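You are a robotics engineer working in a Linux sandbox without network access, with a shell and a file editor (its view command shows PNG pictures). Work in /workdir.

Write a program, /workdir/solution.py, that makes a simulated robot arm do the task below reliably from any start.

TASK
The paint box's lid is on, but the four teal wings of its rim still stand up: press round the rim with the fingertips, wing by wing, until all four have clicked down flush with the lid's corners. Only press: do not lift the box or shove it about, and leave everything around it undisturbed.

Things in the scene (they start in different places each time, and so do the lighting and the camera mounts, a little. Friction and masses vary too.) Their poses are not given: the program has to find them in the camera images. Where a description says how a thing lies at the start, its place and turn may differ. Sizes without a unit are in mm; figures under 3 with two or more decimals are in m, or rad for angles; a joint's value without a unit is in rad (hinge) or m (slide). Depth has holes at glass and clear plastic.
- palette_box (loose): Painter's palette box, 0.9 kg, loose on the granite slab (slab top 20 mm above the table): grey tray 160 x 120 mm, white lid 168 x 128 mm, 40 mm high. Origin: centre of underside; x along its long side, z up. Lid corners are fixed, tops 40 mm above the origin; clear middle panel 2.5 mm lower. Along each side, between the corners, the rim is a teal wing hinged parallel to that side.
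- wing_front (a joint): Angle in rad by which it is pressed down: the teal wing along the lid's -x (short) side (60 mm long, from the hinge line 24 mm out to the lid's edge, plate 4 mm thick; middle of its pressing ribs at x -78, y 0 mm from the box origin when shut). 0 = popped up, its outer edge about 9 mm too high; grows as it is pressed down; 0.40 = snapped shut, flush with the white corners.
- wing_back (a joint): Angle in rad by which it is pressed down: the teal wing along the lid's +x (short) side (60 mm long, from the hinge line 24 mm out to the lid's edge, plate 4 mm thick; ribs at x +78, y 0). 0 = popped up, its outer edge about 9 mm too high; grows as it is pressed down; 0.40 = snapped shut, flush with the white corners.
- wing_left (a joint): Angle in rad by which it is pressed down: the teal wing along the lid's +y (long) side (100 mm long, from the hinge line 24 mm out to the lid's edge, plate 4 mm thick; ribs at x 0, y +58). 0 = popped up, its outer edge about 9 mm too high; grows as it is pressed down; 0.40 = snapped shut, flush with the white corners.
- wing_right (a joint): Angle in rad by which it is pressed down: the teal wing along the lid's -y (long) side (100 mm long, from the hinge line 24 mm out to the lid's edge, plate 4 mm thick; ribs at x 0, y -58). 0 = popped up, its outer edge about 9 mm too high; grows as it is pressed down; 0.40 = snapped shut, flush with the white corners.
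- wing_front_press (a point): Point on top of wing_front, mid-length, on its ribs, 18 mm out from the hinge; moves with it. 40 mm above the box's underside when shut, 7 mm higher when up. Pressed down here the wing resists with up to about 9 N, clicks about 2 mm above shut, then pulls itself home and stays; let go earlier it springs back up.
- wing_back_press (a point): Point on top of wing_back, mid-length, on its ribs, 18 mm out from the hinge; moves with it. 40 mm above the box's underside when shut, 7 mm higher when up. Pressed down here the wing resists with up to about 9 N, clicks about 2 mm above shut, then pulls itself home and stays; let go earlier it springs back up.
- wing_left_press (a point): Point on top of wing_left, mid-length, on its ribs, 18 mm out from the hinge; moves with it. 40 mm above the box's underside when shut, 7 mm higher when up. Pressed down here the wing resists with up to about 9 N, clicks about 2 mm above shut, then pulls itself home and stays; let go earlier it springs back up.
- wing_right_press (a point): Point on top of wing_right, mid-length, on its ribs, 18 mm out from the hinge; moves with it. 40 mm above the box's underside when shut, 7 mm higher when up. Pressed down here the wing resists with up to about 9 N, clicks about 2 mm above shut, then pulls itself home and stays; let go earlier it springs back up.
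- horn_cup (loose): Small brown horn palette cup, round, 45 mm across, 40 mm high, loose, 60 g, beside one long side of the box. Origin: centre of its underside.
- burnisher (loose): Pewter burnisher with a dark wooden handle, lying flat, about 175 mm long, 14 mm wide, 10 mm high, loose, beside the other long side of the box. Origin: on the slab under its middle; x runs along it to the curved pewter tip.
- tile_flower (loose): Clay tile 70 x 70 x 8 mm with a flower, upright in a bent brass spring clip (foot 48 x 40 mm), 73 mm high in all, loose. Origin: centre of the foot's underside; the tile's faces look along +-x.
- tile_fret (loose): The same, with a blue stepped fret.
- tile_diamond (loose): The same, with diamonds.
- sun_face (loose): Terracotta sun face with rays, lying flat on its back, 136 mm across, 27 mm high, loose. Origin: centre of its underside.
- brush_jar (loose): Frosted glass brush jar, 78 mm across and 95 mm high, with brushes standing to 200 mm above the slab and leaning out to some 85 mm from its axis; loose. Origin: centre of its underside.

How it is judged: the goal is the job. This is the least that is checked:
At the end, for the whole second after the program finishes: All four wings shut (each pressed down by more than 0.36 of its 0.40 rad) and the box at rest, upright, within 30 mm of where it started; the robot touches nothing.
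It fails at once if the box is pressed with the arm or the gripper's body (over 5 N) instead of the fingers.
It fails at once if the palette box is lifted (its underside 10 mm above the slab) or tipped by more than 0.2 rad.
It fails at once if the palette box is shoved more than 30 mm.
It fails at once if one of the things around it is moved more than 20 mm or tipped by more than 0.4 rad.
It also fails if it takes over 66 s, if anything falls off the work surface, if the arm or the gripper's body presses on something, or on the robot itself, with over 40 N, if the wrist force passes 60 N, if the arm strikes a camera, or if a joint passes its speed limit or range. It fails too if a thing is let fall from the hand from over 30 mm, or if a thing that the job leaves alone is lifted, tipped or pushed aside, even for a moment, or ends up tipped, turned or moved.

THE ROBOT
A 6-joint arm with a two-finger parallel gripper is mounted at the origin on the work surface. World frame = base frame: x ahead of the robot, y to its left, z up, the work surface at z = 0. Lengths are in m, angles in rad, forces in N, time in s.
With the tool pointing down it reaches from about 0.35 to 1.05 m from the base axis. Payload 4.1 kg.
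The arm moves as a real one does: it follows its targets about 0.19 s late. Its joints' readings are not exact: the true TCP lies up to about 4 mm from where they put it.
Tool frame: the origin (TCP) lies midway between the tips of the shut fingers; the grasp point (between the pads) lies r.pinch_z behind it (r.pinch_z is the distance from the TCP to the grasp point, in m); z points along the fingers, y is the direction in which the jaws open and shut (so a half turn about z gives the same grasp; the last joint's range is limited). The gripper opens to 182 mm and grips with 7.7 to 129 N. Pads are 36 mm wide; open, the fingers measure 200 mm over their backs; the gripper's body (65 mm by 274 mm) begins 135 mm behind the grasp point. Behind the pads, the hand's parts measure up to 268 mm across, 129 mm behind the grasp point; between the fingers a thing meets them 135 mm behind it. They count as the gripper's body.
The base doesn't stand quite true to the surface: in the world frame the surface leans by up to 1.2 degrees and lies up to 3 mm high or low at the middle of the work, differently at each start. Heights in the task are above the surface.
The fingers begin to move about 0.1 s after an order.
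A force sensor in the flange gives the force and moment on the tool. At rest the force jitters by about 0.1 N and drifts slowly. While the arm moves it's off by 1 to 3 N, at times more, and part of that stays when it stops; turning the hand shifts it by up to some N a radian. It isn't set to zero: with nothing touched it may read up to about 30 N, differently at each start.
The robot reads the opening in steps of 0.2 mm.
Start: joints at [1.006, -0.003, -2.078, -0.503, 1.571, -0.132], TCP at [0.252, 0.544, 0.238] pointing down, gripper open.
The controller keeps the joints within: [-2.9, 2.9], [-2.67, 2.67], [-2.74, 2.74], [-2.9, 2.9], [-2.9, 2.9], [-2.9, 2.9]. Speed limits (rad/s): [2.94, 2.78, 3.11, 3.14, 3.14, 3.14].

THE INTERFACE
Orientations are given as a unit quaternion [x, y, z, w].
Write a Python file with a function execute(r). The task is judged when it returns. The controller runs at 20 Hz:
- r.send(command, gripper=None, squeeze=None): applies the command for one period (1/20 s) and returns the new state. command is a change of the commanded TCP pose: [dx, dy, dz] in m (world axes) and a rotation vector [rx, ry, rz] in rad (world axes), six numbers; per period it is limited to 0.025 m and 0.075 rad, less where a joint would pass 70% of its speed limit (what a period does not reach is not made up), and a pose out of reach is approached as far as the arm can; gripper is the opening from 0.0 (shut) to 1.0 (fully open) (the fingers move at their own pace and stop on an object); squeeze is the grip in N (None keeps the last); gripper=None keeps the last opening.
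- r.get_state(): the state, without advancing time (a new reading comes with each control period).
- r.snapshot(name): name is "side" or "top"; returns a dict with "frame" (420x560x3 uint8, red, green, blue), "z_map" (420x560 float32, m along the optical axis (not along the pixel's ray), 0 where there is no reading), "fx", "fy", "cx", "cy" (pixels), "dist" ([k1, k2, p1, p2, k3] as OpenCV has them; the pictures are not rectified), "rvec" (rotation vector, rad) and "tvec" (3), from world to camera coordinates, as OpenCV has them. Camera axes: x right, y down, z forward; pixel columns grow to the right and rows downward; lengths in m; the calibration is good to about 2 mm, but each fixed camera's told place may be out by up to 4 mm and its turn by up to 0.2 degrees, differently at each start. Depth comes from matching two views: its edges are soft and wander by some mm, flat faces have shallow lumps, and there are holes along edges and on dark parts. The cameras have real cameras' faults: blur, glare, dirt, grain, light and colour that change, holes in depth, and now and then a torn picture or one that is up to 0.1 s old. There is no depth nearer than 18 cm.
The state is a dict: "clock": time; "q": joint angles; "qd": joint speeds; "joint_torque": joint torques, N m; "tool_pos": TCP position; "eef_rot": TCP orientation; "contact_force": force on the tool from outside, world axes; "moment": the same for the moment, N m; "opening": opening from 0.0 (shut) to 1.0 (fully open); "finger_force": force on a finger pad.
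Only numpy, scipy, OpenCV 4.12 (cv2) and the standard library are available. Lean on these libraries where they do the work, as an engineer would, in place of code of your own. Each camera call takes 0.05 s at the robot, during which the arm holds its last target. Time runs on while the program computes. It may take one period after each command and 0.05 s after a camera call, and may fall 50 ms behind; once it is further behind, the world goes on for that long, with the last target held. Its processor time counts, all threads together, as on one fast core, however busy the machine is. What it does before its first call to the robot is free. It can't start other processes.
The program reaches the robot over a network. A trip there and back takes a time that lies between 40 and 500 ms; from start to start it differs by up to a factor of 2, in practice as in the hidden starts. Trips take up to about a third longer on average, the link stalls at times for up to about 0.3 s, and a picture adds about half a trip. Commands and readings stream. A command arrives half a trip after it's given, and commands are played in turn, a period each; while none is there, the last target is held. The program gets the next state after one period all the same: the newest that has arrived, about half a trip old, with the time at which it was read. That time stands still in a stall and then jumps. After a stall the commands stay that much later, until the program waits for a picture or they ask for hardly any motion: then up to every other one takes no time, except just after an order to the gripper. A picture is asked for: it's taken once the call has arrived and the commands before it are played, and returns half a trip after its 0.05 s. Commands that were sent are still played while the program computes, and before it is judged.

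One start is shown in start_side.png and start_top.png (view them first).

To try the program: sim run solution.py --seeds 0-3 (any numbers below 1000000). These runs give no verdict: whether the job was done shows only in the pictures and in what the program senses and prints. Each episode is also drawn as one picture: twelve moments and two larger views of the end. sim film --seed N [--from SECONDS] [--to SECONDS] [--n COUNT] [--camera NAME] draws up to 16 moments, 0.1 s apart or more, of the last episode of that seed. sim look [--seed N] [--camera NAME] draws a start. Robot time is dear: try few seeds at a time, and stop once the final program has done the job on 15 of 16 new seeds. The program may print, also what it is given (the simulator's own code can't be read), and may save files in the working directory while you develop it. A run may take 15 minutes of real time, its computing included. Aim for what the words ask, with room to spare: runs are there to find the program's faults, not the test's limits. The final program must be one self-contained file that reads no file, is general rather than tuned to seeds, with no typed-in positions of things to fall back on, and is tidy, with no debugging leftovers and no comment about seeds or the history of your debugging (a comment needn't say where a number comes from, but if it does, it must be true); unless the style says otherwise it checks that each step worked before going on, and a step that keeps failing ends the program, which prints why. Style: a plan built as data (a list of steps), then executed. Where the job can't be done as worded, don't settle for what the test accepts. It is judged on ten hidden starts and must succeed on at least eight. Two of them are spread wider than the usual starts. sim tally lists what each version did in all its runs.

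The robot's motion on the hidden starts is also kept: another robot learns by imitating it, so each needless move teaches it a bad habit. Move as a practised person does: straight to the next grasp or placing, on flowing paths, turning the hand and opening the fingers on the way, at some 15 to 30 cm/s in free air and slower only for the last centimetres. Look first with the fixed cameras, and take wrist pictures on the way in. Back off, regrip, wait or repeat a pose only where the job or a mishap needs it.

View /workdir/start_side.png

View /workdir/start_top.png

```bash
cd /workdir; ls -la; sim --help; sim run --help; sim look --help; sim film --help; python3 -c "import cv2,scipy;print(cv2.__version__)"; nproc
```

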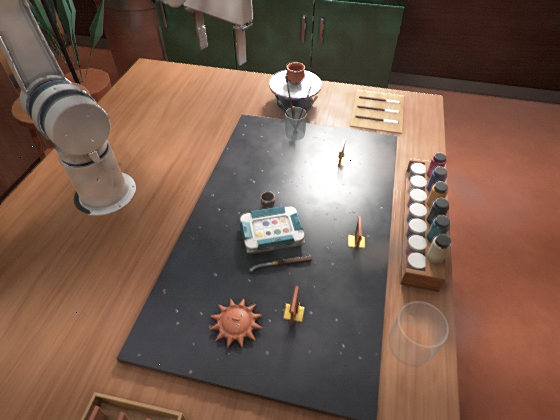

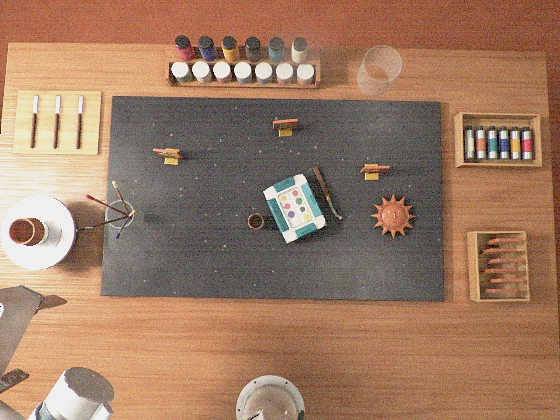

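```text
total 844
drwxr-xr-x  3 agent agent   4096 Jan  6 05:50 .
drwxr-xr-x 23 root  root    4096 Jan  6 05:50 ..
drwxr-xr-x  2 agent agent   4096 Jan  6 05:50 pics
-rw-r--r--  1 agent agent 339468 Jan  1  1970 start_side.png
-rw-r--r--  1 agent agent 509970 Jan  1  1970 start_top.png
usage: sim [-h] {run,look,film,tally} ...

positional arguments:
  {run,look,film,tally}

options:
  -h, --help            show this help message and exit
usage: sim run [-h] [--seeds SEEDS] [--film] program

positional arguments:
  program

options:
  -h, --help     show this help message and exit
  --seeds SEEDS
  --film
usage: sim look [-h] [--seed SEED] [--camera CAMERA]

options:
  -h, --help       show this help message and exit
  --seed SEED
  --camera CAMERA
usage: sim film [-h] [--seed SEED] [--from START] [--to STOP] [--n N]
                [--camera CAMERA]

options:
  -h, --help       show this help message and exit
  --seed SEED
  --from START
  --to STOP
  --n N
  --camera CAMERA
4.12.0
4
```

```bash
cd /workdir; mkdir -p data; cat > grab.py <<'E'
import pickle,time,os,numpy as np
def execute(r):
    s=r.get_state(); print(s, r.pinch_z, [a for a in dir(r) if not a.startswith('_')])
    d={'s':s}
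    for i,n in enumerate(['top','side','top','side']):
        d[n+str(i//2)]=r.snapshot(n); print(r.get_state()['clock'])
    k=len(os.listdir('data'))
    pickle.dump(d,open('data/g%d_%d.pkl'%(k,int(abs(d['top0']['tvec'][0])*1e6)),'wb'))
E
sim run grab.py --seeds 0-5; ls data pics
```

```text
seed 0: ran (2.29 s)
  peaks (forces smoothed over 0.04 s; joint_speed as a share of its limit): {'wrist_N': 0.03, 'joint_speed': 0.0}
  printed:
    {'clock': 0.0, 'q': array([ 1.00549995, -0.00294994, -2.07834729, -0.50316213,  1.57080498,
           -0.13150591]), 'qd': array([ 1.28906966e-03, -7.46545818e-04, -2.50736923e-03, -8.35301362e-04,
           -2.30762854e-03, -5.84028168e-05]), 'joint_torque': array([-5.83795997e-02, -4.03678460e+01,  3.69866661e+01, -6.48403455e+00,
           -3.12658859e-02,  2.23881532e-02]), 'tool_pos': array([0.25191027, 0.54403906, 0.23776361]), 'eef_rot': array([ 8.42707683e-01,  5.38370917e-01, -6.53668054e-04,  3.00564412e-04]), 'contact_force': array([  3.80455694,   6.62356723, -11.05053621]), 'moment': array([ 0.1591521 , -0.21240213, -0.0711533 ]), 'finger_force': 0.0, 'opening': 1.000592885375494} 0.0115 ['Unreachable', 'get_state', 'pinch_z', 'send', 'snapshot']
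    0.1917
    0.4333
    0.6667
    0.9333
seed 1: ran (2.22 s)
  peaks (forces smoothed over 0.04 s; joint_speed as a share of its limit): {'wrist_N': 0.03, 'joint_speed': 0.0}
  printed:
    {'clock': 0.0, 'q': array([ 1.00551046, -0.0029582 , -2.07835683, -0.50316491,  1.57080887,
           -0.13149881]), 'qd': array([-0.00060021,  0.00054061, -0.0027601 , -0.000293  ,  0.00262454,
            0.00220539]), 'joint_torque': array([-4.45387186e-01, -3.94303261e+01,  3.73654946e+01, -6.51602015e+00,
            1.41503195e-02,  5.20299841e-02]), 'tool_pos': array([0.25190164, 0.54403941, 0.23776345]), 'eef_rot': array([ 8.42706766e-01,  5.38372353e-01, -6.53813110e-04,  2.98493570e-04]), 'contact_force': array([ 0.79606306, -6.80553863, -2.86278054]), 'moment': array([-0.05837876,  0.03594892, -0.08003091]), 'finger_force': 0.0, 'opening': 1.000592885375494} 0.0115 ['Unreachable', 'get_state', 'pinch_z', 'send', 'snapshot']
    0.1667
    0.4
    0.625
    0.8583
seed 2: ran (2.19 s)
  peaks (forces smoothed over 0.04 s; joint_speed as a share of its limit): {'wrist_N': 0.03, 'joint_speed': 0.0}
  printed:
    {'clock': 0.0, 'q': array([ 1.00550412, -0.00294494, -2.07834795, -0.503163  ,  1.57080164,
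           -0.13149651]), 'qd': array([-0.00091125, -0.00104817,  0.00180948,  0.00208398,  0.00127284,
           -0.00227667]), 'joint_torque': array([ 4.35467340e-02, -4.07200446e+01,  3.69009672e+01, -6.47506607e+00,
           -2.21470910e-02, -3.99892086e-02]), 'tool_pos': array([0.25190865, 0.54403918, 0.23776044]), 'eef_rot': array([ 8.42709087e-01,  5.38368716e-01, -6.55126225e-04,  3.03092558e-04]), 'contact_force': array([-0.29061493, -2.18956335, -9.61396604]), 'moment': array([ 0.0916179 ,  0.12662422, -0.02977845]), 'finger_force': 0.0, 'opening': 1.000592885375494} 0.0115 ['Unreachable', 'get_state', 'pinch_z', 'send', 'snapshot']
    0.1667
    0.3917
    0.6167
    0.8333
seed 3: ran (2.01 s)
  peaks (forces smoothed over 0.04 s; joint_speed as a share of its limit): {'wrist_N': 0.02, 'joint_speed': 0.0}
  printed:
    {'clock': 0.0, 'q': array([ 1.0054904 , -0.00294431, -2.07835009, -0.50316328,  1.57079907,
           -0.13150009]), 'qd': array([-0.00125237,  0.0013024 ,  0.00059   ,  0.00161796, -0.00061412,
           -0.00135164]), 'joint_torque': array([ 5.35966546e-01, -4.09000232e+01,  2.83407334e+01, -6.40844900e+00,
            4.53170974e-02, -8.04597799e-03]), 'tool_pos': array([0.25191623, 0.54403438, 0.23775885]), 'eef_rot': array([ 8.42711815e-01,  5.38364443e-01, -6.55713537e-04,  3.04781985e-04]), 'contact_force': array([3.27566887, 0.31792996, 0.95261992]), 'moment': array([ 0.00016796, -0.04514413, -0.01209171]), 'finger_force': 0.0, 'opening': 1.000592885375494} 0.0115 ['Unreachable', 'get_state', 'pinch_z', 'send', 'snapshot']
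    0.1333
    0.3083
    0.4917
    0.6667
seed 4: ran (2.18 s)
  peaks (forces smoothed over 0.04 s; joint_speed as a share of its limit): {'wrist_N': 0.03, 'joint_speed': 0.0}
  printed:
    {'clock': 0.0, 'q': array([ 1.00550817, -0.00295777, -2.07835579, -0.50316049,  1.57080673,
           -0.13150025]), 'qd': array([-0.00027799,  0.00066394, -0.00076631, -0.00072209, -0.00119606,
            0.00059742]), 'joint_torque': array([-3.07466946e-01, -3.95529808e+01,  3.73156847e+01, -6.50313856e+00,
           -7.98767614e-02, -3.03081065e-02]), 'tool_pos': array([0.25190298, 0.54403773, 0.23776283]), 'eef_rot': array([ 8.42706992e-01,  5.38371996e-01, -6.55081995e-04,  3.00264039e-04]), 'contact_force': array([-8.52789589, -1.01445322, -2.40643017]), 'moment': array([-0.0012392 ,  0.26073653, -0.08484579]), 'finger_force': 0.0, 'opening': 1.000592885375494} 0.0115 ['Unreachable', 'get_state', 'pinch_z', 'send', 'snapshot']
    0.1667
    0.3917
    0.6083
    0.825
seed 5: ran (1.93 s)
  peaks (forces smoothed over 0.04 s; joint_speed as a share of its limit): {'wrist_N': 0.02, 'joint_speed': 0.0}
  printed:
    {'clock': 0.0, 'q': array([ 1.00550453, -0.00294734, -2.07834916, -0.50316597,  1.57080806,
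           -0.13150373]), 'qd': array([ 0.0006497 ,  0.00289185, -0.0018812 , -0.00221205,  0.00078045,
           -0.00017271]), 'joint_torque': array([-9.87126382e-02, -2.92879742e+01,  2.83039329e+01, -6.42766223e+00,
           -9.83069641e-02,  2.60642373e-02]), 'tool_pos': array([0.25190698, 0.54404077, 0.2377618 ]), 'eef_rot': array([ 8.42707038e-01,  5.38371926e-01, -6.54605458e-04,  2.99305663e-04]), 'contact_force': array([ 1.22915786, -7.68638526, -1.60652763]), 'moment': array([-0.47403396, -0.14506941,  0.31621519]), 'finger_force': 0.0, 'opening': 1.000592885375494} 0.0115 ['Unreachable', 'get_state', 'pinch_z', 'send', 'snapshot']
    0.125
    0.2833
    0.4417
    0.6
6 run
data:
g0_3511.pkl
g1_26982.pkl
g2_6959.pkl
g3_14211.pkl
g4_5921.pkl
g5_6228.pkl

pics:
```

```bash
cd /workdir; cat > v.py <<'E'
import pickle,glob,cv2,numpy as np
np.set_printoptions(precision=4,suppress=True)
rows=[]
for f in sorted(glob.glob('data/g*.pkl')):
    d=pickle.load(open(f,'rb'))
    for n in ['top0','side0']:
        s=d[n];R=cv2.Rodrigues(np.array(s['rvec']))[0]
        print(n,s['fx'],s['fy'],s['cx'],s['cy'],np.array(s['dist']),-R.T@s['tvec'])
    rows.append(np.hstack([d['top0']['frame'],d['side0']['frame']]))
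cv2.imwrite('a.png',np.vstack([np.hstack(rows[i:i+2]) for i in (0,2,4)])[...,::-1])
E
python3 v.py
```

View /workdir/a.png

```text
top0 403.42750000000007 403.2991666666667 281.775 209.22583333333333 [ 0.0076 -0.0499 -0.0001 -0.0005  0.0331] [ 0.4501 -0.0106  1.2337]
side0 403.7191666666667 403.7191666666667 279.5 209.5 [-0.  0.  0.  0.  0.] [ 0.7576 -0.7457  0.9091]
top0 403.42750000000007 403.2991666666667 281.775 209.22583333333333 [ 0.0076 -0.0499 -0.0001 -0.0005  0.0331] [ 0.4571 -0.0038  1.2364]
side0 403.7191666666667 403.7191666666667 279.5 209.5 [-0.  0.  0.  0.  0.] [ 0.7881 -0.7582  0.9378]
top0 403.42750000000007 403.2991666666667 281.775 209.22583333333333 [ 0.0076 -0.0499 -0.0001 -0.0005  0.0331] [ 0.4722 -0.0032  1.2363]
side0 403.7191666666667 403.7191666666667 279.5 209.5 [-0.  0.  0.  0.  0.] [ 0.811  -0.7468  0.9239]
top0 403.42750000000007 403.2991666666667 281.775 209.22583333333333 [ 0.0076 -0.0499 -0.0001 -0.0005  0.0331] [ 0.4672 -0.0279  1.2142]
side0 403.7191666666667 403.7191666666667 279.5 209.5 [-0.  0.  0.  0.  0.] [ 0.7964 -0.7725  0.9066]
top0 403.42750000000007 403.2991666666667 281.775 209.22583333333333 [ 0.0076 -0.0499 -0.0001 -0.0005  0.0331] [ 0.467  -0.013   1.2431]
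side0 403.7191666666667 403.7191666666667 279.5 209.5 [-0.  0.  0.  0.  0.] [ 0.8225 -0.771   0.9442]
top0 403.42750000000007 403.2991666666667 281.775 209.22583333333333 [ 0.0076 -0.0499 -0.0001 -0.0005  0.0331] [ 0.4611 -0.0131  1.2249]
side0 403.7191666666667 403.7191666666667 279.5 209.5 [-0.  0.  0.  0.  0.] [ 0.7801 -0.7668  0.9171]
```

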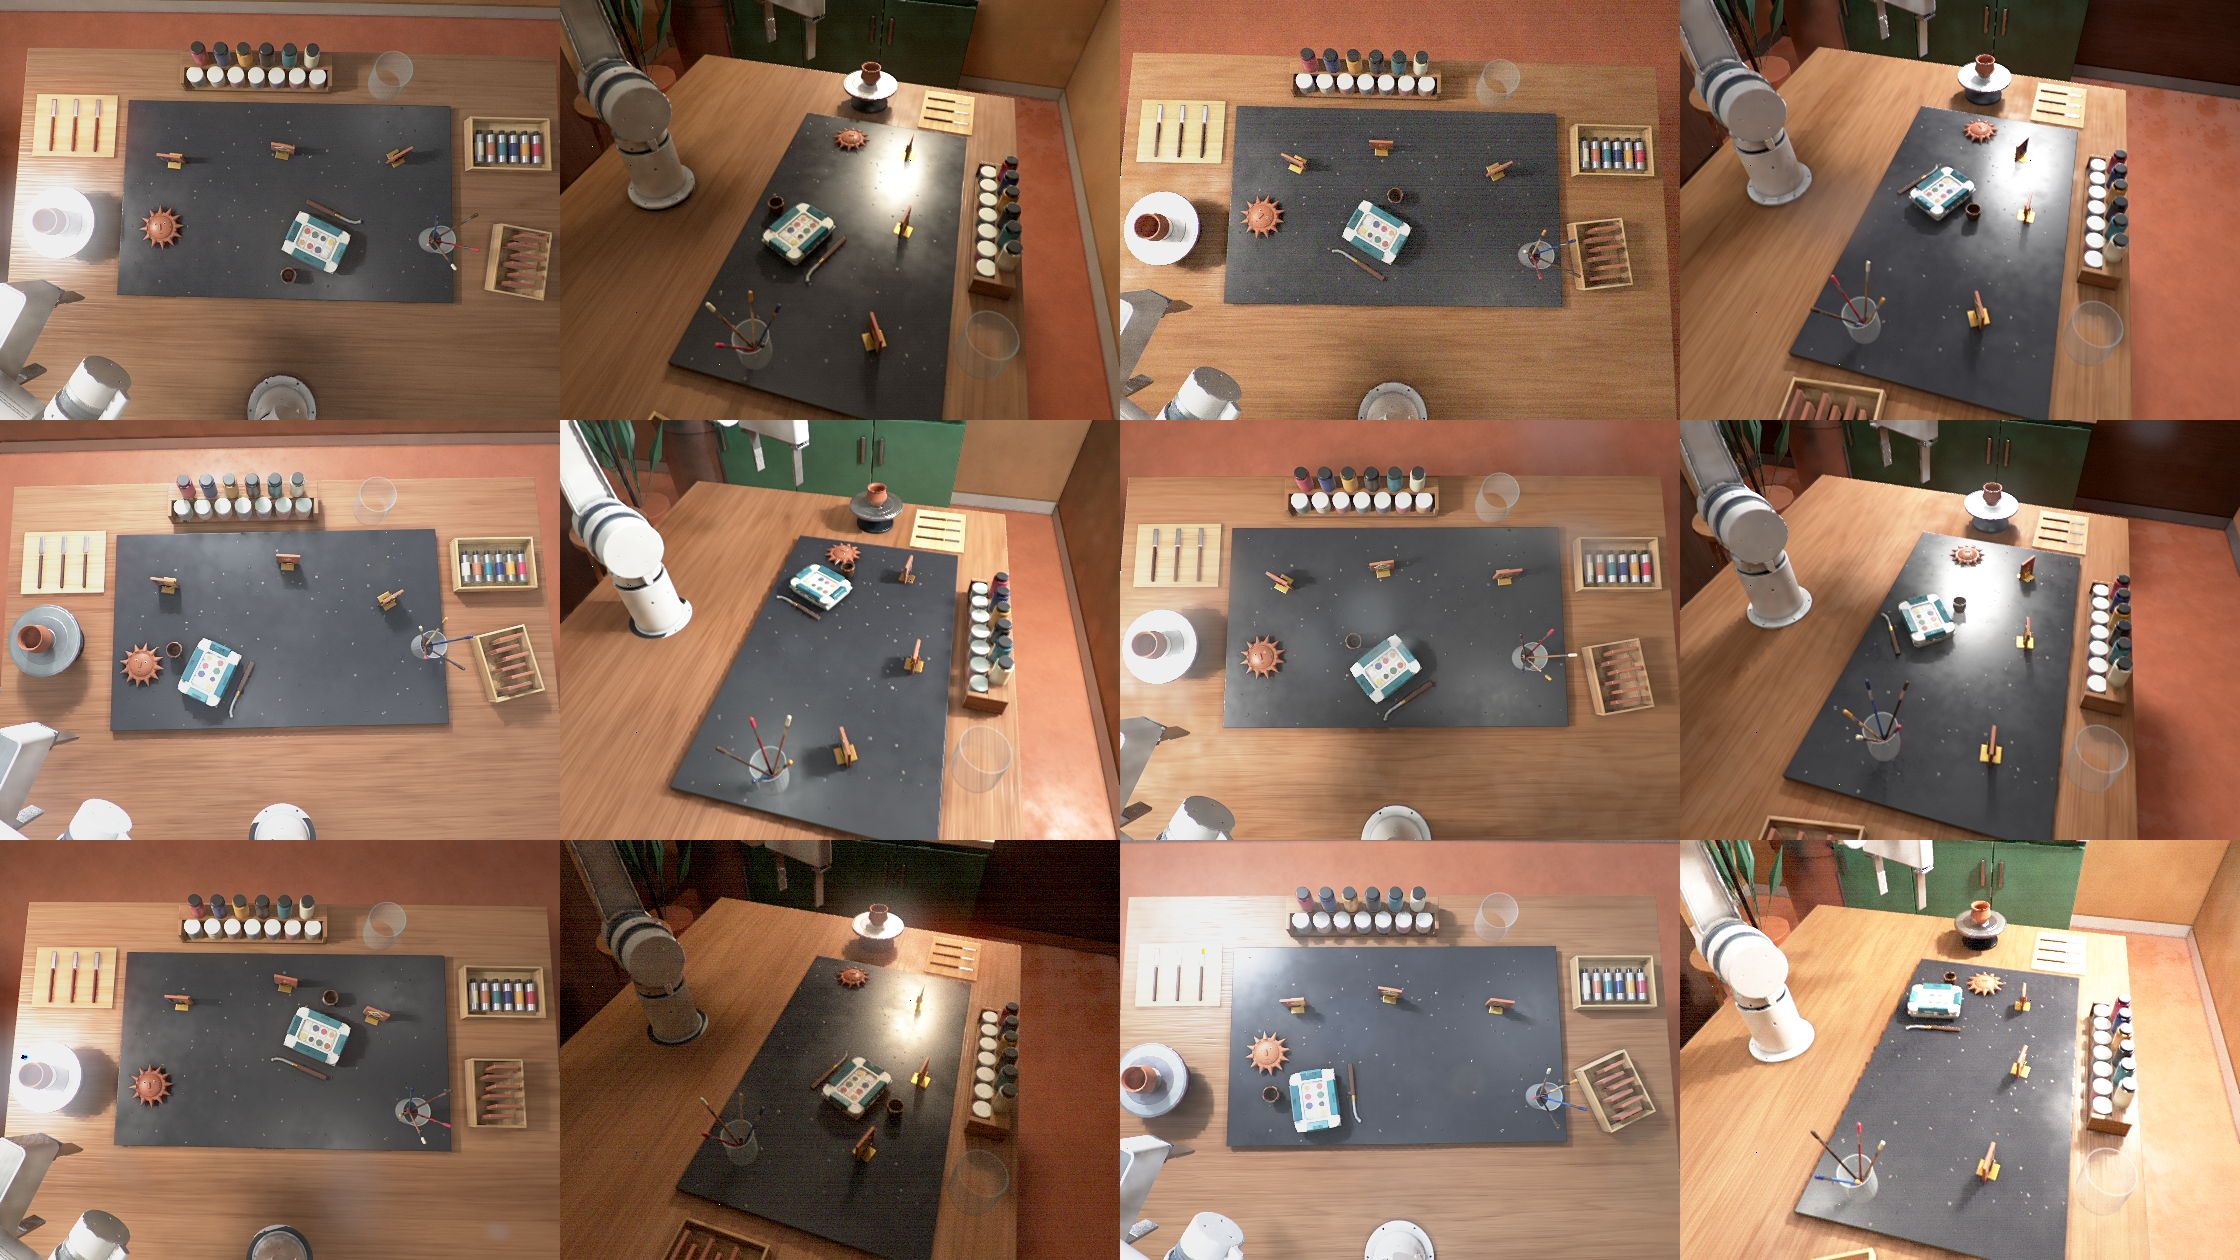

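```bash
cd /workdir; cat > v2.py <<'E'
import pickle,glob,cv2,numpy as np
np.set_printoptions(precision=4,suppress=True)
def cloud(s):
    u,v=np.meshgrid(np.arange(560.),np.arange(420.))
    K=np.array([[s['fx'],0,s['cx']],[0,s['fy'],s['cy']],[0,0,1]])
    n=cv2.undistortPoints(np.dstack([u,v]).reshape(-1,1,2),K,np.array(s['dist'])).reshape(420,560,2)
    z=s['z_map'];P=np.dstack([n*z[...,None],z]);R=cv2.Rodrigues(np.array(s['rvec']))[0]
    return (P-s['tvec'])@R
def proj(s,P):
    K=np.array([[s['fx'],0,s['cx']],[0,s['fy'],s['cy']],[0,0,1]])
    return cv2.projectPoints(P.reshape(-1,3),np.array(s['rvec']),np.array(s['tvec']),K,np.array(s['dist']))[0].reshape(P.shape[:-1]+(2,)).astype(np.float32)
if __name__=='__main__':
  px=[(316,241),(257,232),(210,252),(266,248),(316,196),(195,260)]
  rows=[]
  for f,p in zip(sorted(glob.glob('data/g*.pkl')),px):
    d=pickle.load(open(f,'rb'))
    C=cloud(d['top0']);w=C[p[1]-20:p[1]+20,p[0]-20:p[0]+20][d['top0']['z_map'][p[1]-20:p[1]+20,p[0]-20:p[0]+20]>0]
    c=np.median(w,0);print(c)
    g=np.linspace(.14,-.14,350);X,Y=np.meshgrid(g,g,indexing='ij')
    P=np.dstack([X+c[0],Y+c[1],X*0+c[2]]);row=[]
    for n in['top0','side0']:
        s=d[n];m=proj(s,P);row.append(cv2.remap(s['frame'],m,None,cv2.INTER_CUBIC)[...,::-1])
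        h=cloud(s)[...,2];im=cv2.applyColorMap(np.clip((h-c[2]+.05)/.07*255,0,255).astype(np.uint8),cv2.COLORMAP_TURBO);im[s['z_map']==0]=0
        row.append(cv2.remap(im,m,None,cv2.INTER_NEAREST))
    rows.append(np.hstack(row))
  cv2.imwrite('a.png',np.vstack(rows))
E
python3 v2.py
```

View /workdir/a.png

```text
[ 0.517  -0.0876  0.0529]
[0.5285 0.0552 0.064 ]
[0.4864 0.1859 0.0574]
[0.5073 0.0269 0.0679]
[ 0.6325 -0.0905  0.0602]
[0.4531 0.2194 0.0634]
```

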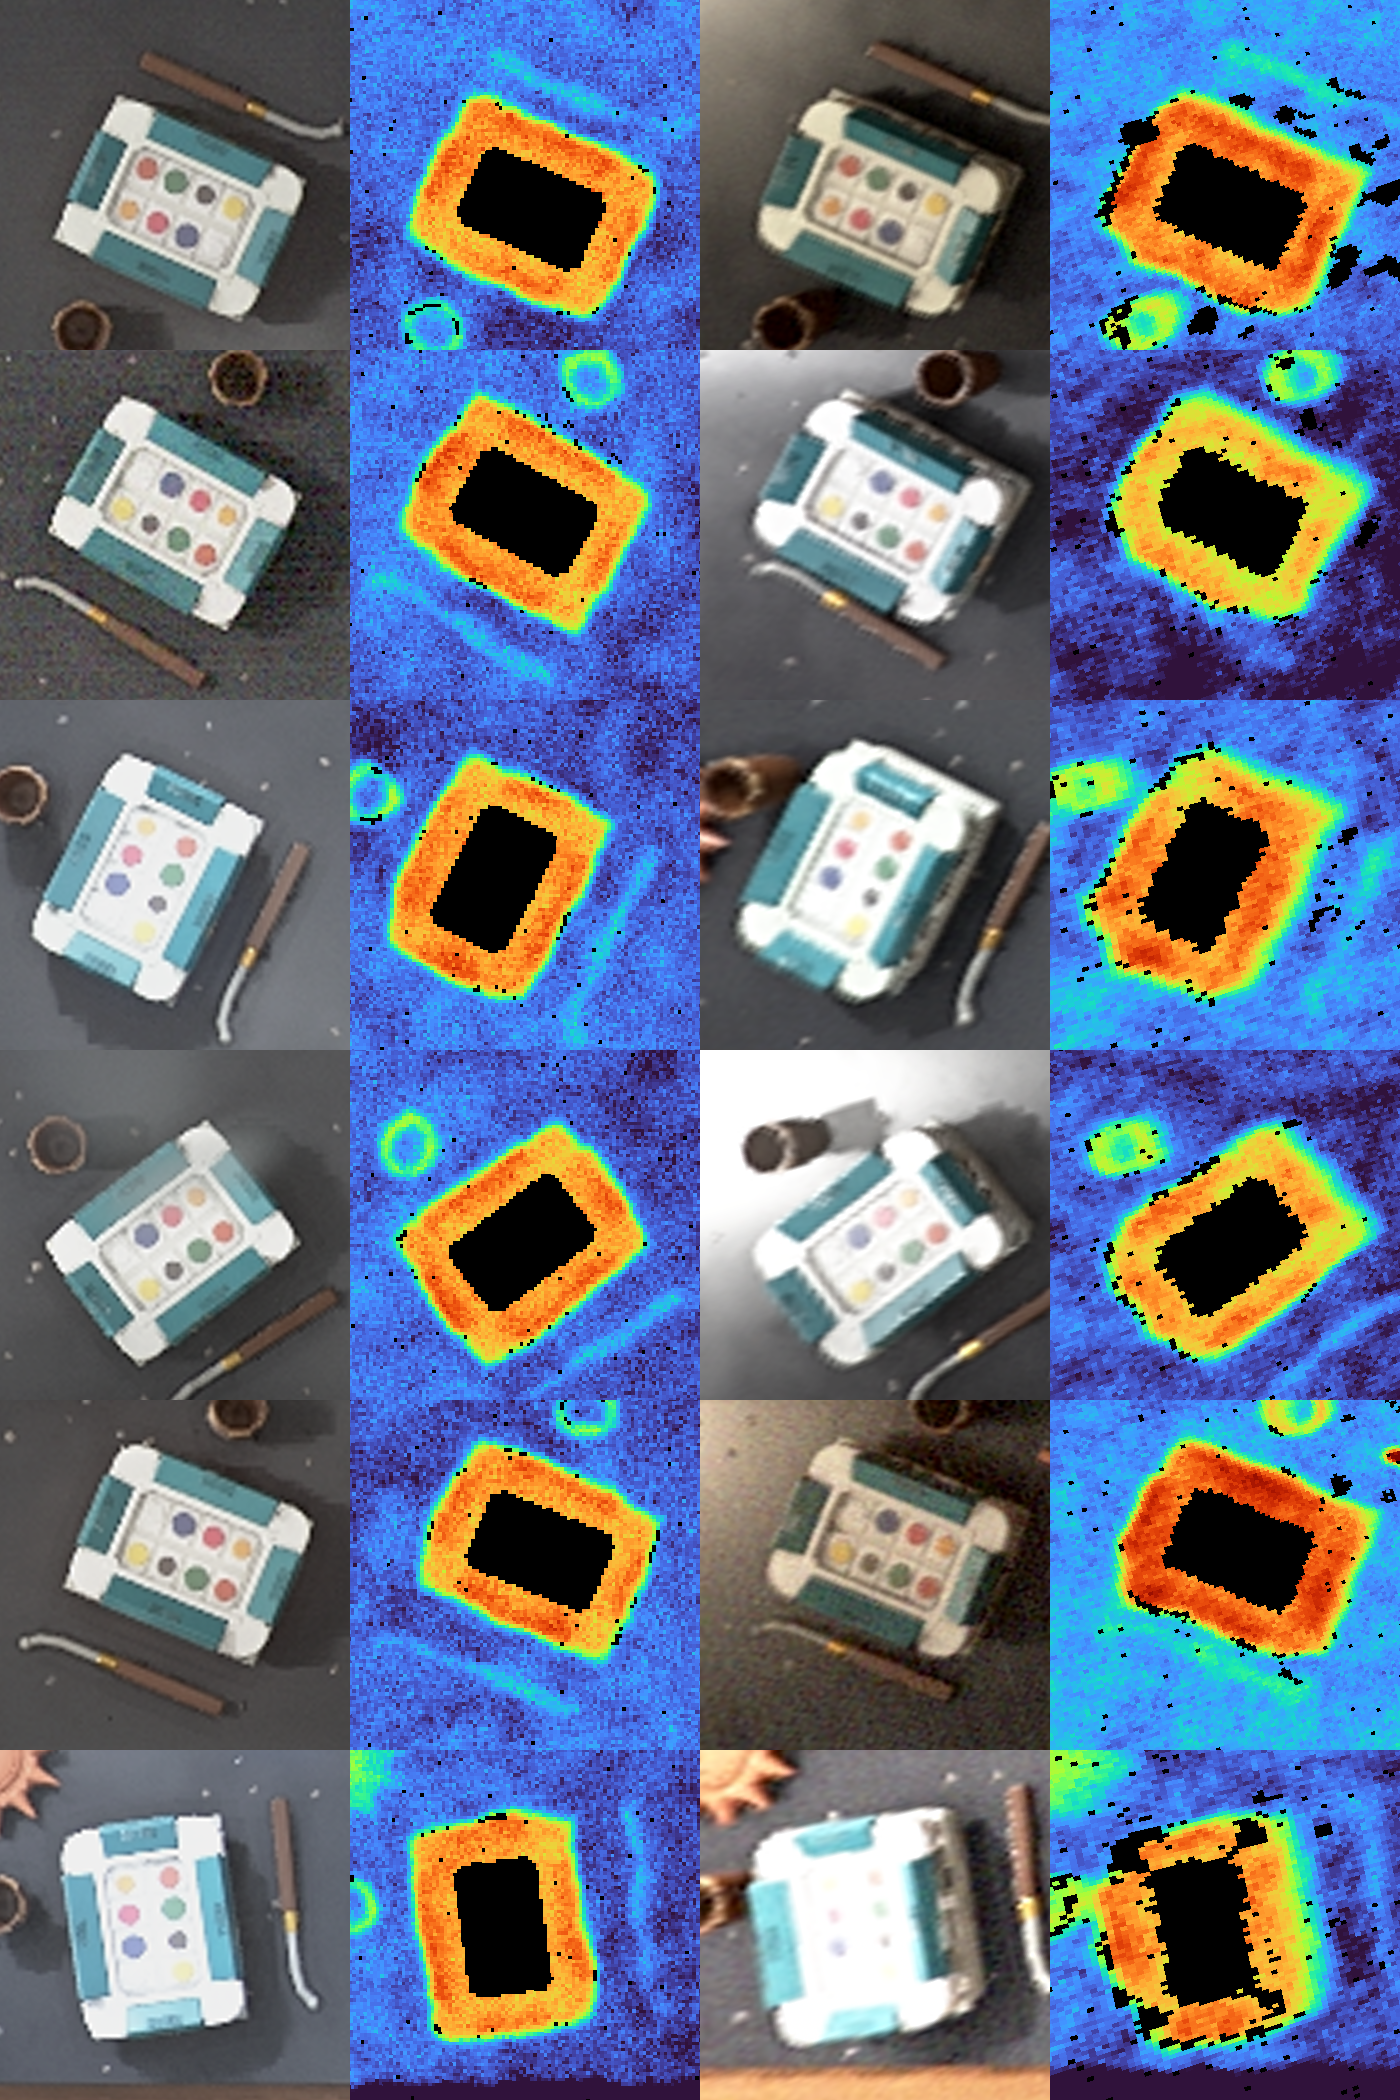

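```bash
cd /workdir; cat > v3.py <<'E'
from v2 import *
rows=[]
for f in sorted(glob.glob('data/g*.pkl')):
    d=pickle.load(open(f,'rb'));row=[]
    for n in['top0','side0','top1','side1']:
        s=d[n];C=cloud(s);ok=s['z_map']>0
        m=ok&(C[...,0]>.4)&(C[...,0]<.85)&(abs(C[...,1])<.42);P=C[m];A=np.c_[P[:,0]-.55,P[:,1],np.ones(len(P))];k=abs(P[:,2]-.02)<.03
        for t in(.01,.006,.005):
            c=np.linalg.lstsq(A[k],P[k,2],rcond=None)[0];k=abs(A@c-P[:,2])<t
        print(f[5:7],n,c,np.std((A@c-P[:,2])[k]))
        h=C[...,2]-c[0]*(C[...,0]-.55)-c[1]*C[...,1]-c[2]
        im=cv2.applyColorMap(np.clip((h+.03)/.25*255,0,255).astype(np.uint8),cv2.COLORMAP_TURBO);im[~ok]=255
        if n[-1]=='0':row.append(im)
    rows.append(np.hstack(row))
cv2.imwrite('a.png',np.vstack([np.hstack(rows[i:i+2]) for i in (0,2,4)]))
E
python3 v3.py
```

View /workdir/a.png

```text
g0 top0 [0.0182 0.0034 0.0127] 0.002348027263973502
g0 side0 [0.0186 0.0023 0.0159] 0.002194400708254669
g0 top1 [0.0185 0.0038 0.0127] 0.0023562681229781996
g0 side1 [0.0177 0.0032 0.0161] 0.002223976559216981
g1 top0 [0.0058 0.0144 0.022 ] 0.002330592786433571
g1 side0 [0.006  0.0152 0.0161] 0.002271912865535644
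g1 top1 [0.0046 0.0143 0.022 ] 0.002340379963892773
g1 side1 [0.0056 0.0156 0.0164] 0.0022826611575591793
g2 top0 [-0.0184  0.0024  0.014 ] 0.0023389725988937527
g2 side0 [-0.0176 -0.0007  0.0165] 0.002266669570119969
g2 top1 [-0.0187  0.0029  0.0139] 0.002350551473086706
g2 side1 [-0.02   -0.0002  0.0169] 0.0022927882755843674
g3 top0 [-0.0015  0.0128  0.0257] 0.002321141966301927
g3 side0 [-0.0045  0.0126  0.0231] 0.002257777264734697
g3 top1 [-0.0024  0.0125  0.0257] 0.0023235674186388076
g3 side1 [-0.0049  0.0119  0.0229] 0.0022394877114507695
g4 top0 [-0.0139 -0.004   0.019 ] 0.002368384639905472
g4 side0 [-0.0128 -0.0007  0.0258] 0.0022570390662758045
g4 top1 [-0.0141 -0.0039  0.0191] 0.0023600496142026322
g4 side1 [-0.0122 -0.0013  0.0257] 0.002252965220309196
g5 top0 [-0.0014  0.0178  0.0173] 0.002350417158084401
g5 side0 [0.0001 0.0196 0.0169] 0.002278818581986854
g5 top1 [-0.0013  0.018   0.0172] 0.0023290318868230313
g5 side1 [-0.0003  0.0198  0.0168] 0.002299450764605786
```

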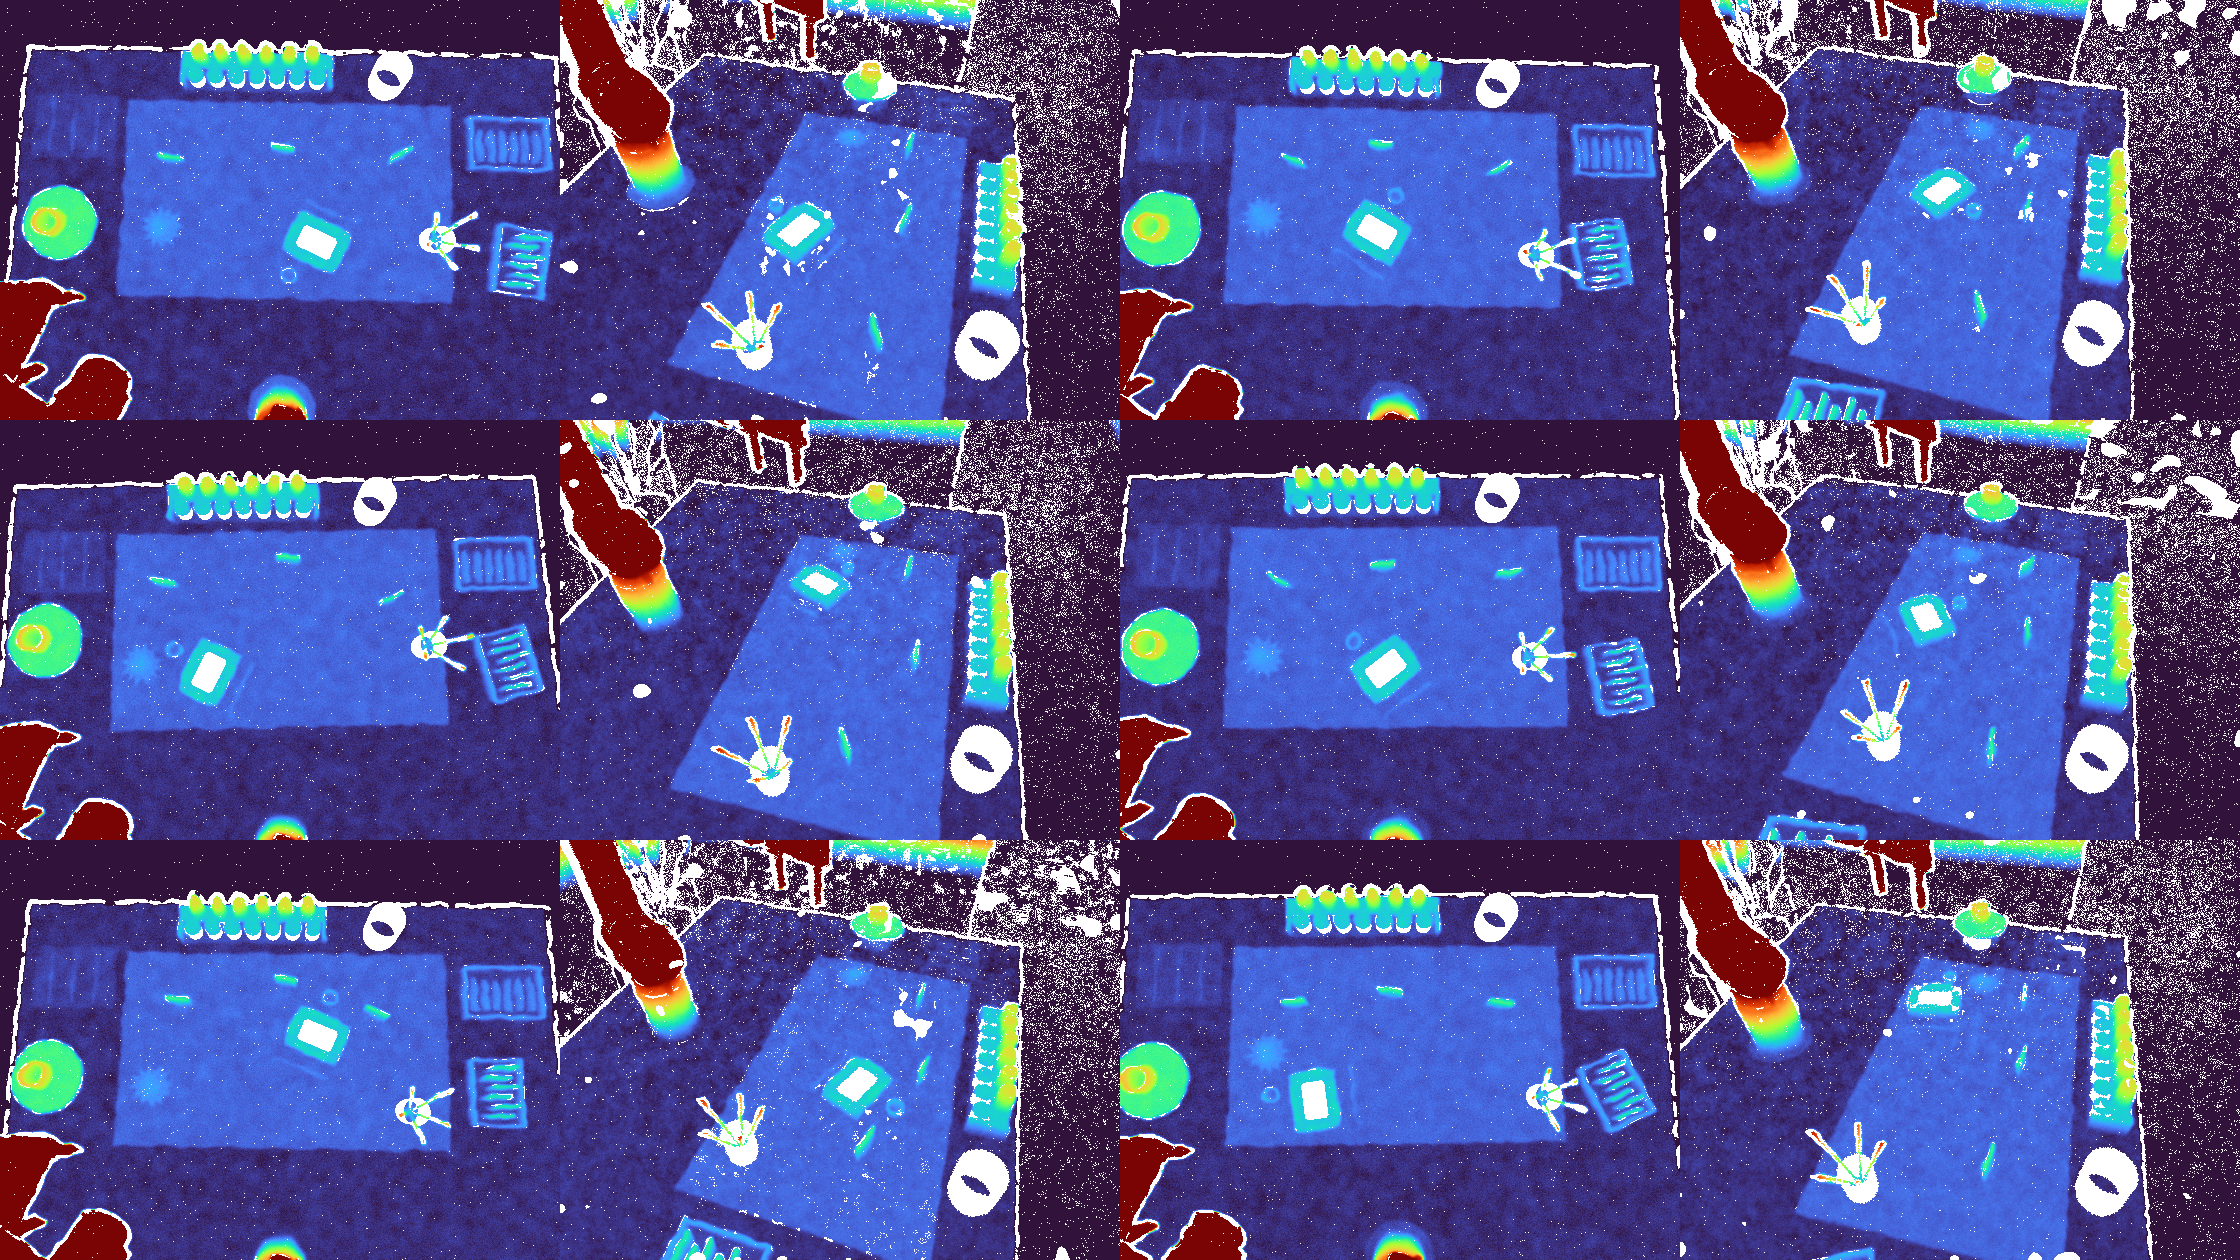

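```bash
cd /workdir; cat > percep.py <<'E'
from dataclasses import dataclass

import cv2
import numpy as np
from scipy import ndimage, optimize
from scipy.spatial.transform import Rotation

# The box and the slab (m).
SLAB_THICKNESS = 0.020
LID_HALF = np.array([0.084, 0.064])
LID_HEIGHT = 0.040
WING_WIDTH = 0.024
WING_TRAVEL = 0.40
WINGS = {  # name: (outward direction in the box frame, length), in order round the rim
    "back": ((1, 0), 0.060),
    "left": ((0, 1), 0.100),
    "front": ((-1, 0), 0.060),
    "right": ((0, -1), 0.100),
}
REACH = (0.25, 1.05)


class Failure(Exception):
    """A step could not be done; the message says why."""


def turn(yaw):
    c, s = np.cos(yaw), np.sin(yaw)
    return np.array([[c, -s], [s, c]])


def wrap(angle, period):
    return (angle + period / 2) % period - period / 2


class View:
    """One camera picture, with its depth as world points and heights above the slab."""

    def __init__(self, shot):
        self.frame = shot["frame"]
        self.lens = np.array([[shot["fx"], 0, shot["cx"]], [0, shot["fy"], shot["cy"]], [0, 0, 1]])
        self.dist, self.rvec, self.tvec = (np.asarray(shot[k], float) for k in ("dist", "rvec", "tvec"))
        depth = shot["z_map"]
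        rays, _ = cv2.initInverseRectificationMap(self.lens, self.dist, None, np.eye(3), depth.shape[::-1], cv2.CV_32FC2)
        local = np.dstack([rays * depth[..., None], depth])
        self.points = (local - self.tvec) @ cv2.Rodrigues(self.rvec)[0]
        x, y, z = np.moveaxis(self.points, 2, 0)
        radius = np.hypot(x, y)
        self.valid = (depth > 0) & (x > 0) & (radius > REACH[0]) & (radius < REACH[1])
        self.slab = fit_slab(self.points[self.valid & (np.abs(z) < 0.06)])
        self.height = z - (self.slab[0] * x + self.slab[1] * y + self.slab[2])
        colour = np.log(cv2.GaussianBlur(self.frame.astype(np.float32), (0, 0), 0.8) + 20)
        self.teal = colour[..., 1] - colour[..., 0]

    def sample(self, image, xy, height):
        """The values of `image` at the given places and heights above the slab."""
        flat = xy.reshape(-1, 2)
        world = np.c_[flat, flat @ self.slab[:2] + self.slab[2] + height]
        pixels = cv2.projectPoints(world, self.rvec, self.tvec, self.lens, self.dist)[0][:, 0]
        return ndimage.map_coordinates(image, pixels.T[::-1], order=1).reshape(xy.shape[:-1])


def fit_slab(points):
    """(a, b, c) of the slab's top z = a x + b y + c, fitted together with the table below it."""
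    if len(points) < 5000:
        raise Failure("too little depth on the work surface")
    rng = np.random.default_rng(0)
    points = points[rng.choice(len(points), 4000, replace=False)]
    design, z = np.c_[points[:, :2], np.ones(len(points))], points[:, 2]

    def split(plane):
        above = z - design @ plane
        on_table = above < -SLAB_THICKNESS / 2
        return on_table, np.abs(above + SLAB_THICKNESS * on_table) < 0.005

    triples = rng.integers(len(z), size=(200, 3))
    guesses = (np.linalg.pinv(design[triples]) @ z[triples][..., None])[..., 0]
    plane = max(guesses, key=lambda guess: split(guess)[1].sum())
    for _ in range(5):
        on_table, near = split(plane)
        plane = np.linalg.lstsq(design[near], (z + SLAB_THICKNESS * on_table)[near], rcond=None)[0]
    return plane


def grid(xs, ys):
    return np.stack(np.meshgrid(xs, ys, indexing="ij"), axis=-1)


def find_rim(view):
    """Rough box pose (x, y, yaw): where a frame of the lid's size stands at the lid's height."""
    cell = 0.005
    places = grid(np.arange(0.15, REACH[1], cell), np.arange(-0.7, 0.7, cell))
    at_lid_height = view.valid & (np.abs(view.height - LID_HEIGHT - 0.002) < 0.014)
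    seen = view.sample(at_lid_height.astype(np.float32), places, LID_HEIGHT)
    steps = np.arange(-24, 25) * cell
    best = (-np.inf, None)
    for yaw in np.arange(0, np.pi, np.pi / 30):
        outside = (np.abs(grid(steps, steps) @ turn(yaw)) - LID_HALF).max(axis=-1)
        rim = (outside < 0) & (outside > -0.032)
        rest = ~rim & (outside < 0.018)
        score = cv2.filter2D(seen, -1, (rim / rim.sum() - rest / rest.sum()).astype(np.float32))
        index = np.unravel_index(score.argmax(), score.shape)
        if score[index] > best[0]:
            best = (score[index], np.r_[places[index], yaw])
    print('rim',best[0])
    if best[0] < 0.45:
        raise Failure("no box in the depth picture")
    return best[1]


def fit_wings(view, rough):
    """Box pose (x, y, yaw) at which a model of the raised wings best matches the teal in the picture."""
    places, heights, model = [], [], []
    margin = 0.008
    for outward, length in WINGS.values():
        out, along = grid(np.arange(-margin, WING_WIDTH + margin + 1e-6, 0.002),
                          np.arange(-length / 2 - margin, length / 2 + margin + 1e-6, 0.002)).reshape(-1, 2).T
        hinge = np.abs(outward) @ LID_HALF - WING_WIDTH
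        places.append(np.outer(hinge + out * np.cos(WING_TRAVEL), outward) + np.outer(along, [-outward[1], outward[0]]))
        heights.append(LID_HEIGHT + np.clip(out, 0, WING_WIDTH) * np.sin(WING_TRAVEL))
        inside = np.minimum(np.minimum(out, WING_WIDTH - out), length / 2 - np.abs(along))
        wing = np.tanh(inside / 0.003)
        model.append(wing - wing.mean())
    ends = np.cumsum([len(m) for m in model])[:-1]
    places, heights = np.vstack(places), np.concatenate(heights)
    unit = np.array([0.005, 0.005, 0.06])

    def mismatch(offset):
        x, y, yaw = rough + offset * unit
        seen = np.split(view.sample(view.teal, places @ turn(yaw).T + (x, y), heights), ends)
        return -np.mean([m @ s / (len(m) * m.std() * (s.std() + 1e-6)) for m, s in zip(model, seen)])

    start = np.vstack([np.zeros(3), np.eye(3)])
    fit = optimize.minimize(mismatch, start[0], method="Nelder-Mead",
                            options={"initial_simplex": start, "xatol": 0.03, "fatol": 1e-3})
    return rough + fit.x * unit, -fit.fun
E
cat > t.py <<'E'
from percep import *
import pickle,glob,time
np.set_printoptions(precision=4,suppress=True)
for f in sorted(glob.glob('data/g*.pkl')):
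    d=pickle.load(open(f,'rb'))
    for n in['top0','top1','side0','side1']:
        t=time.process_time();v=View(d[n]);t1=time.process_time();r=find_rim(v);t2=time.process_time();p,q=fit_wings(v,r);t3=time.process_time()
        print(f[5:7],n,v.slab,r,p,round(q,2),round(v.slab@[*p[:2],1],4),np.diff([t,t1,t2,t3]))
E
OMP_NUM_THREADS=1 python3 t.py | paste - -
```

```text
rim 0.86724454	g0 top0 [0.0199 0.0041 0.0016] [ 0.49   -0.095   1.1519] [ 0.4894 -0.0923  1.1469] 0.91 0.0109 [0.1019 0.1763 0.0734]
rim 0.8495921	g0 top1 [0.02   0.0038 0.0014] [ 0.49   -0.095   1.1519] [ 0.4894 -0.0925  1.1468] 0.9 0.0109 [0.0797 0.1594 0.0605]
rim 0.8087278	g0 side0 [0.0205 0.0017 0.0042] [ 0.49   -0.095   1.1519] [ 0.4901 -0.0964  1.1383] 0.68 0.0141 [0.0704 0.1606 0.0665]
rim 0.80717593	g0 side1 [0.0199 0.002  0.0047] [ 0.49   -0.095   1.1519] [ 0.4901 -0.0964  1.1374] 0.68 0.0142 [0.0886 0.1872 0.0766]
rim 0.87081605	g1 top0 [0.0058 0.0141 0.0188] [0.54   0.055  1.0472] [0.5383 0.0555 1.0641] 0.85 0.0228 [0.0927 0.188  0.08  ]
rim 0.8582737	g1 top1 [0.0056 0.0142 0.019 ] [0.54   0.055  1.0472] [0.5383 0.0553 1.0627] 0.87 0.0229 [0.0932 0.1687 0.0718]
rim 0.7771301	g1 side0 [0.0074 0.015  0.0118] [0.54   0.055  1.0472] [0.5363 0.0533 1.0613] 0.68 0.0166 [0.0819 0.1859 0.0808]
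rim 0.8010242	g1 side1 [0.007  0.0153 0.0123] [0.54   0.055  1.0472] [0.5365 0.053  1.06  ] 0.68 0.0169 [0.0893 0.2088 0.1026]
rim 0.82918406	g2 top0 [-0.0177  0.0025  0.0237] [0.485  0.21   2.7227] [0.4831 0.2108 2.6829] 0.87 0.0156 [0.0704 0.1655 0.0769]
rim 0.8227429	g2 top1 [-0.0178  0.0031  0.0236] [0.485  0.21   2.7227] [0.4831 0.2108 2.6828] 0.87 0.0157 [0.0809 0.1752 0.0707]
rim 0.7461632	g2 side0 [-0.0182 -0.0015  0.0264] [0.49  0.2   2.618] [0.4867 0.2023 2.6747] 0.72 0.0172 [0.0706 0.1515 0.0698]
rim 0.7372734	g2 side1 [-0.0188 -0.0009  0.0267] [0.49  0.205 2.618] [0.4868 0.2021 2.6756] 0.72 0.0174 [0.069  0.1526 0.0751]
rim 0.8394838	g3 top0 [-0.0008  0.0126  0.026 ] [0.495  0.03   2.1991] [0.4925 0.0298 2.2253] 0.85 0.026 [0.0906 0.191  0.0711]
rim 0.8432707	g3 top1 [-0.0004  0.0128  0.0259] [0.495  0.03   2.1991] [0.4925 0.0298 2.2254] 0.85 0.0261 [0.0801 0.1879 0.0727]
rim 0.7947875	g3 side0 [-0.0042  0.0131  0.0253] [0.49   0.025  2.1991] [0.4869 0.0243 2.2185] 0.7 0.0236 [0.0879 0.1968 0.0957]
rim 0.7981734	g3 side1 [-0.0042  0.0131  0.0254] [0.49   0.025  2.1991] [0.4868 0.0243 2.219 ] 0.69 0.0236 [0.0874 0.1746 0.0824]
rim 0.8351488	g4 top0 [-0.0137 -0.0041  0.0264] [ 0.655  -0.1     1.1519] [ 0.6517 -0.1019  1.1772] 0.91 0.0179 [0.0795 0.1707 0.0728]
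rim 0.8258255	g4 top1 [-0.0131 -0.0039  0.0263] [ 0.655  -0.1     1.1519] [ 0.6516 -0.1019  1.1782] 0.91 0.0182 [0.0856 0.1727 0.0614]
rim 0.8000163	g4 side0 [-0.0134 -0.002   0.0331] [ 0.655  -0.105   1.1519] [ 0.6527 -0.1064  1.1909] 0.85 0.0246 [0.0726 0.1856 0.092 ]
rim 0.82484823	g4 side1 [-0.0132 -0.002   0.033 ] [ 0.655  -0.105   1.1519] [ 0.6523 -0.1069  1.185 ] 0.85 0.0246 [0.0811 0.1944 0.0769]
rim 0.8495395	g5 top0 [-0.0006  0.0179  0.0173] [0.45   0.24   0.1047] [0.4507 0.2373 0.1413] 0.88 0.0212 [0.0741 0.1851 0.0785]
rim 0.8399887	g5 top1 [-0.0007  0.0176  0.0174] [0.45   0.235  0.1047] [0.4508 0.2373 0.1408] 0.88 0.0213 [0.0897 0.1953 0.0821]
rim 0.55136865	g5 side0 [-0.      0.0189  0.0167] [0.445  0.235  0.2094] [0.4487 0.2346 0.1403] 0.63 0.0211 [0.0853 0.1809 0.0956]
rim 0.68513083	g5 side1 [0.0001 0.0184 0.0165] [0.45   0.235  0.1047] [0.4488 0.235  0.1401] 0.64 0.0209 [0.0875 0.1822 0.0698]
```

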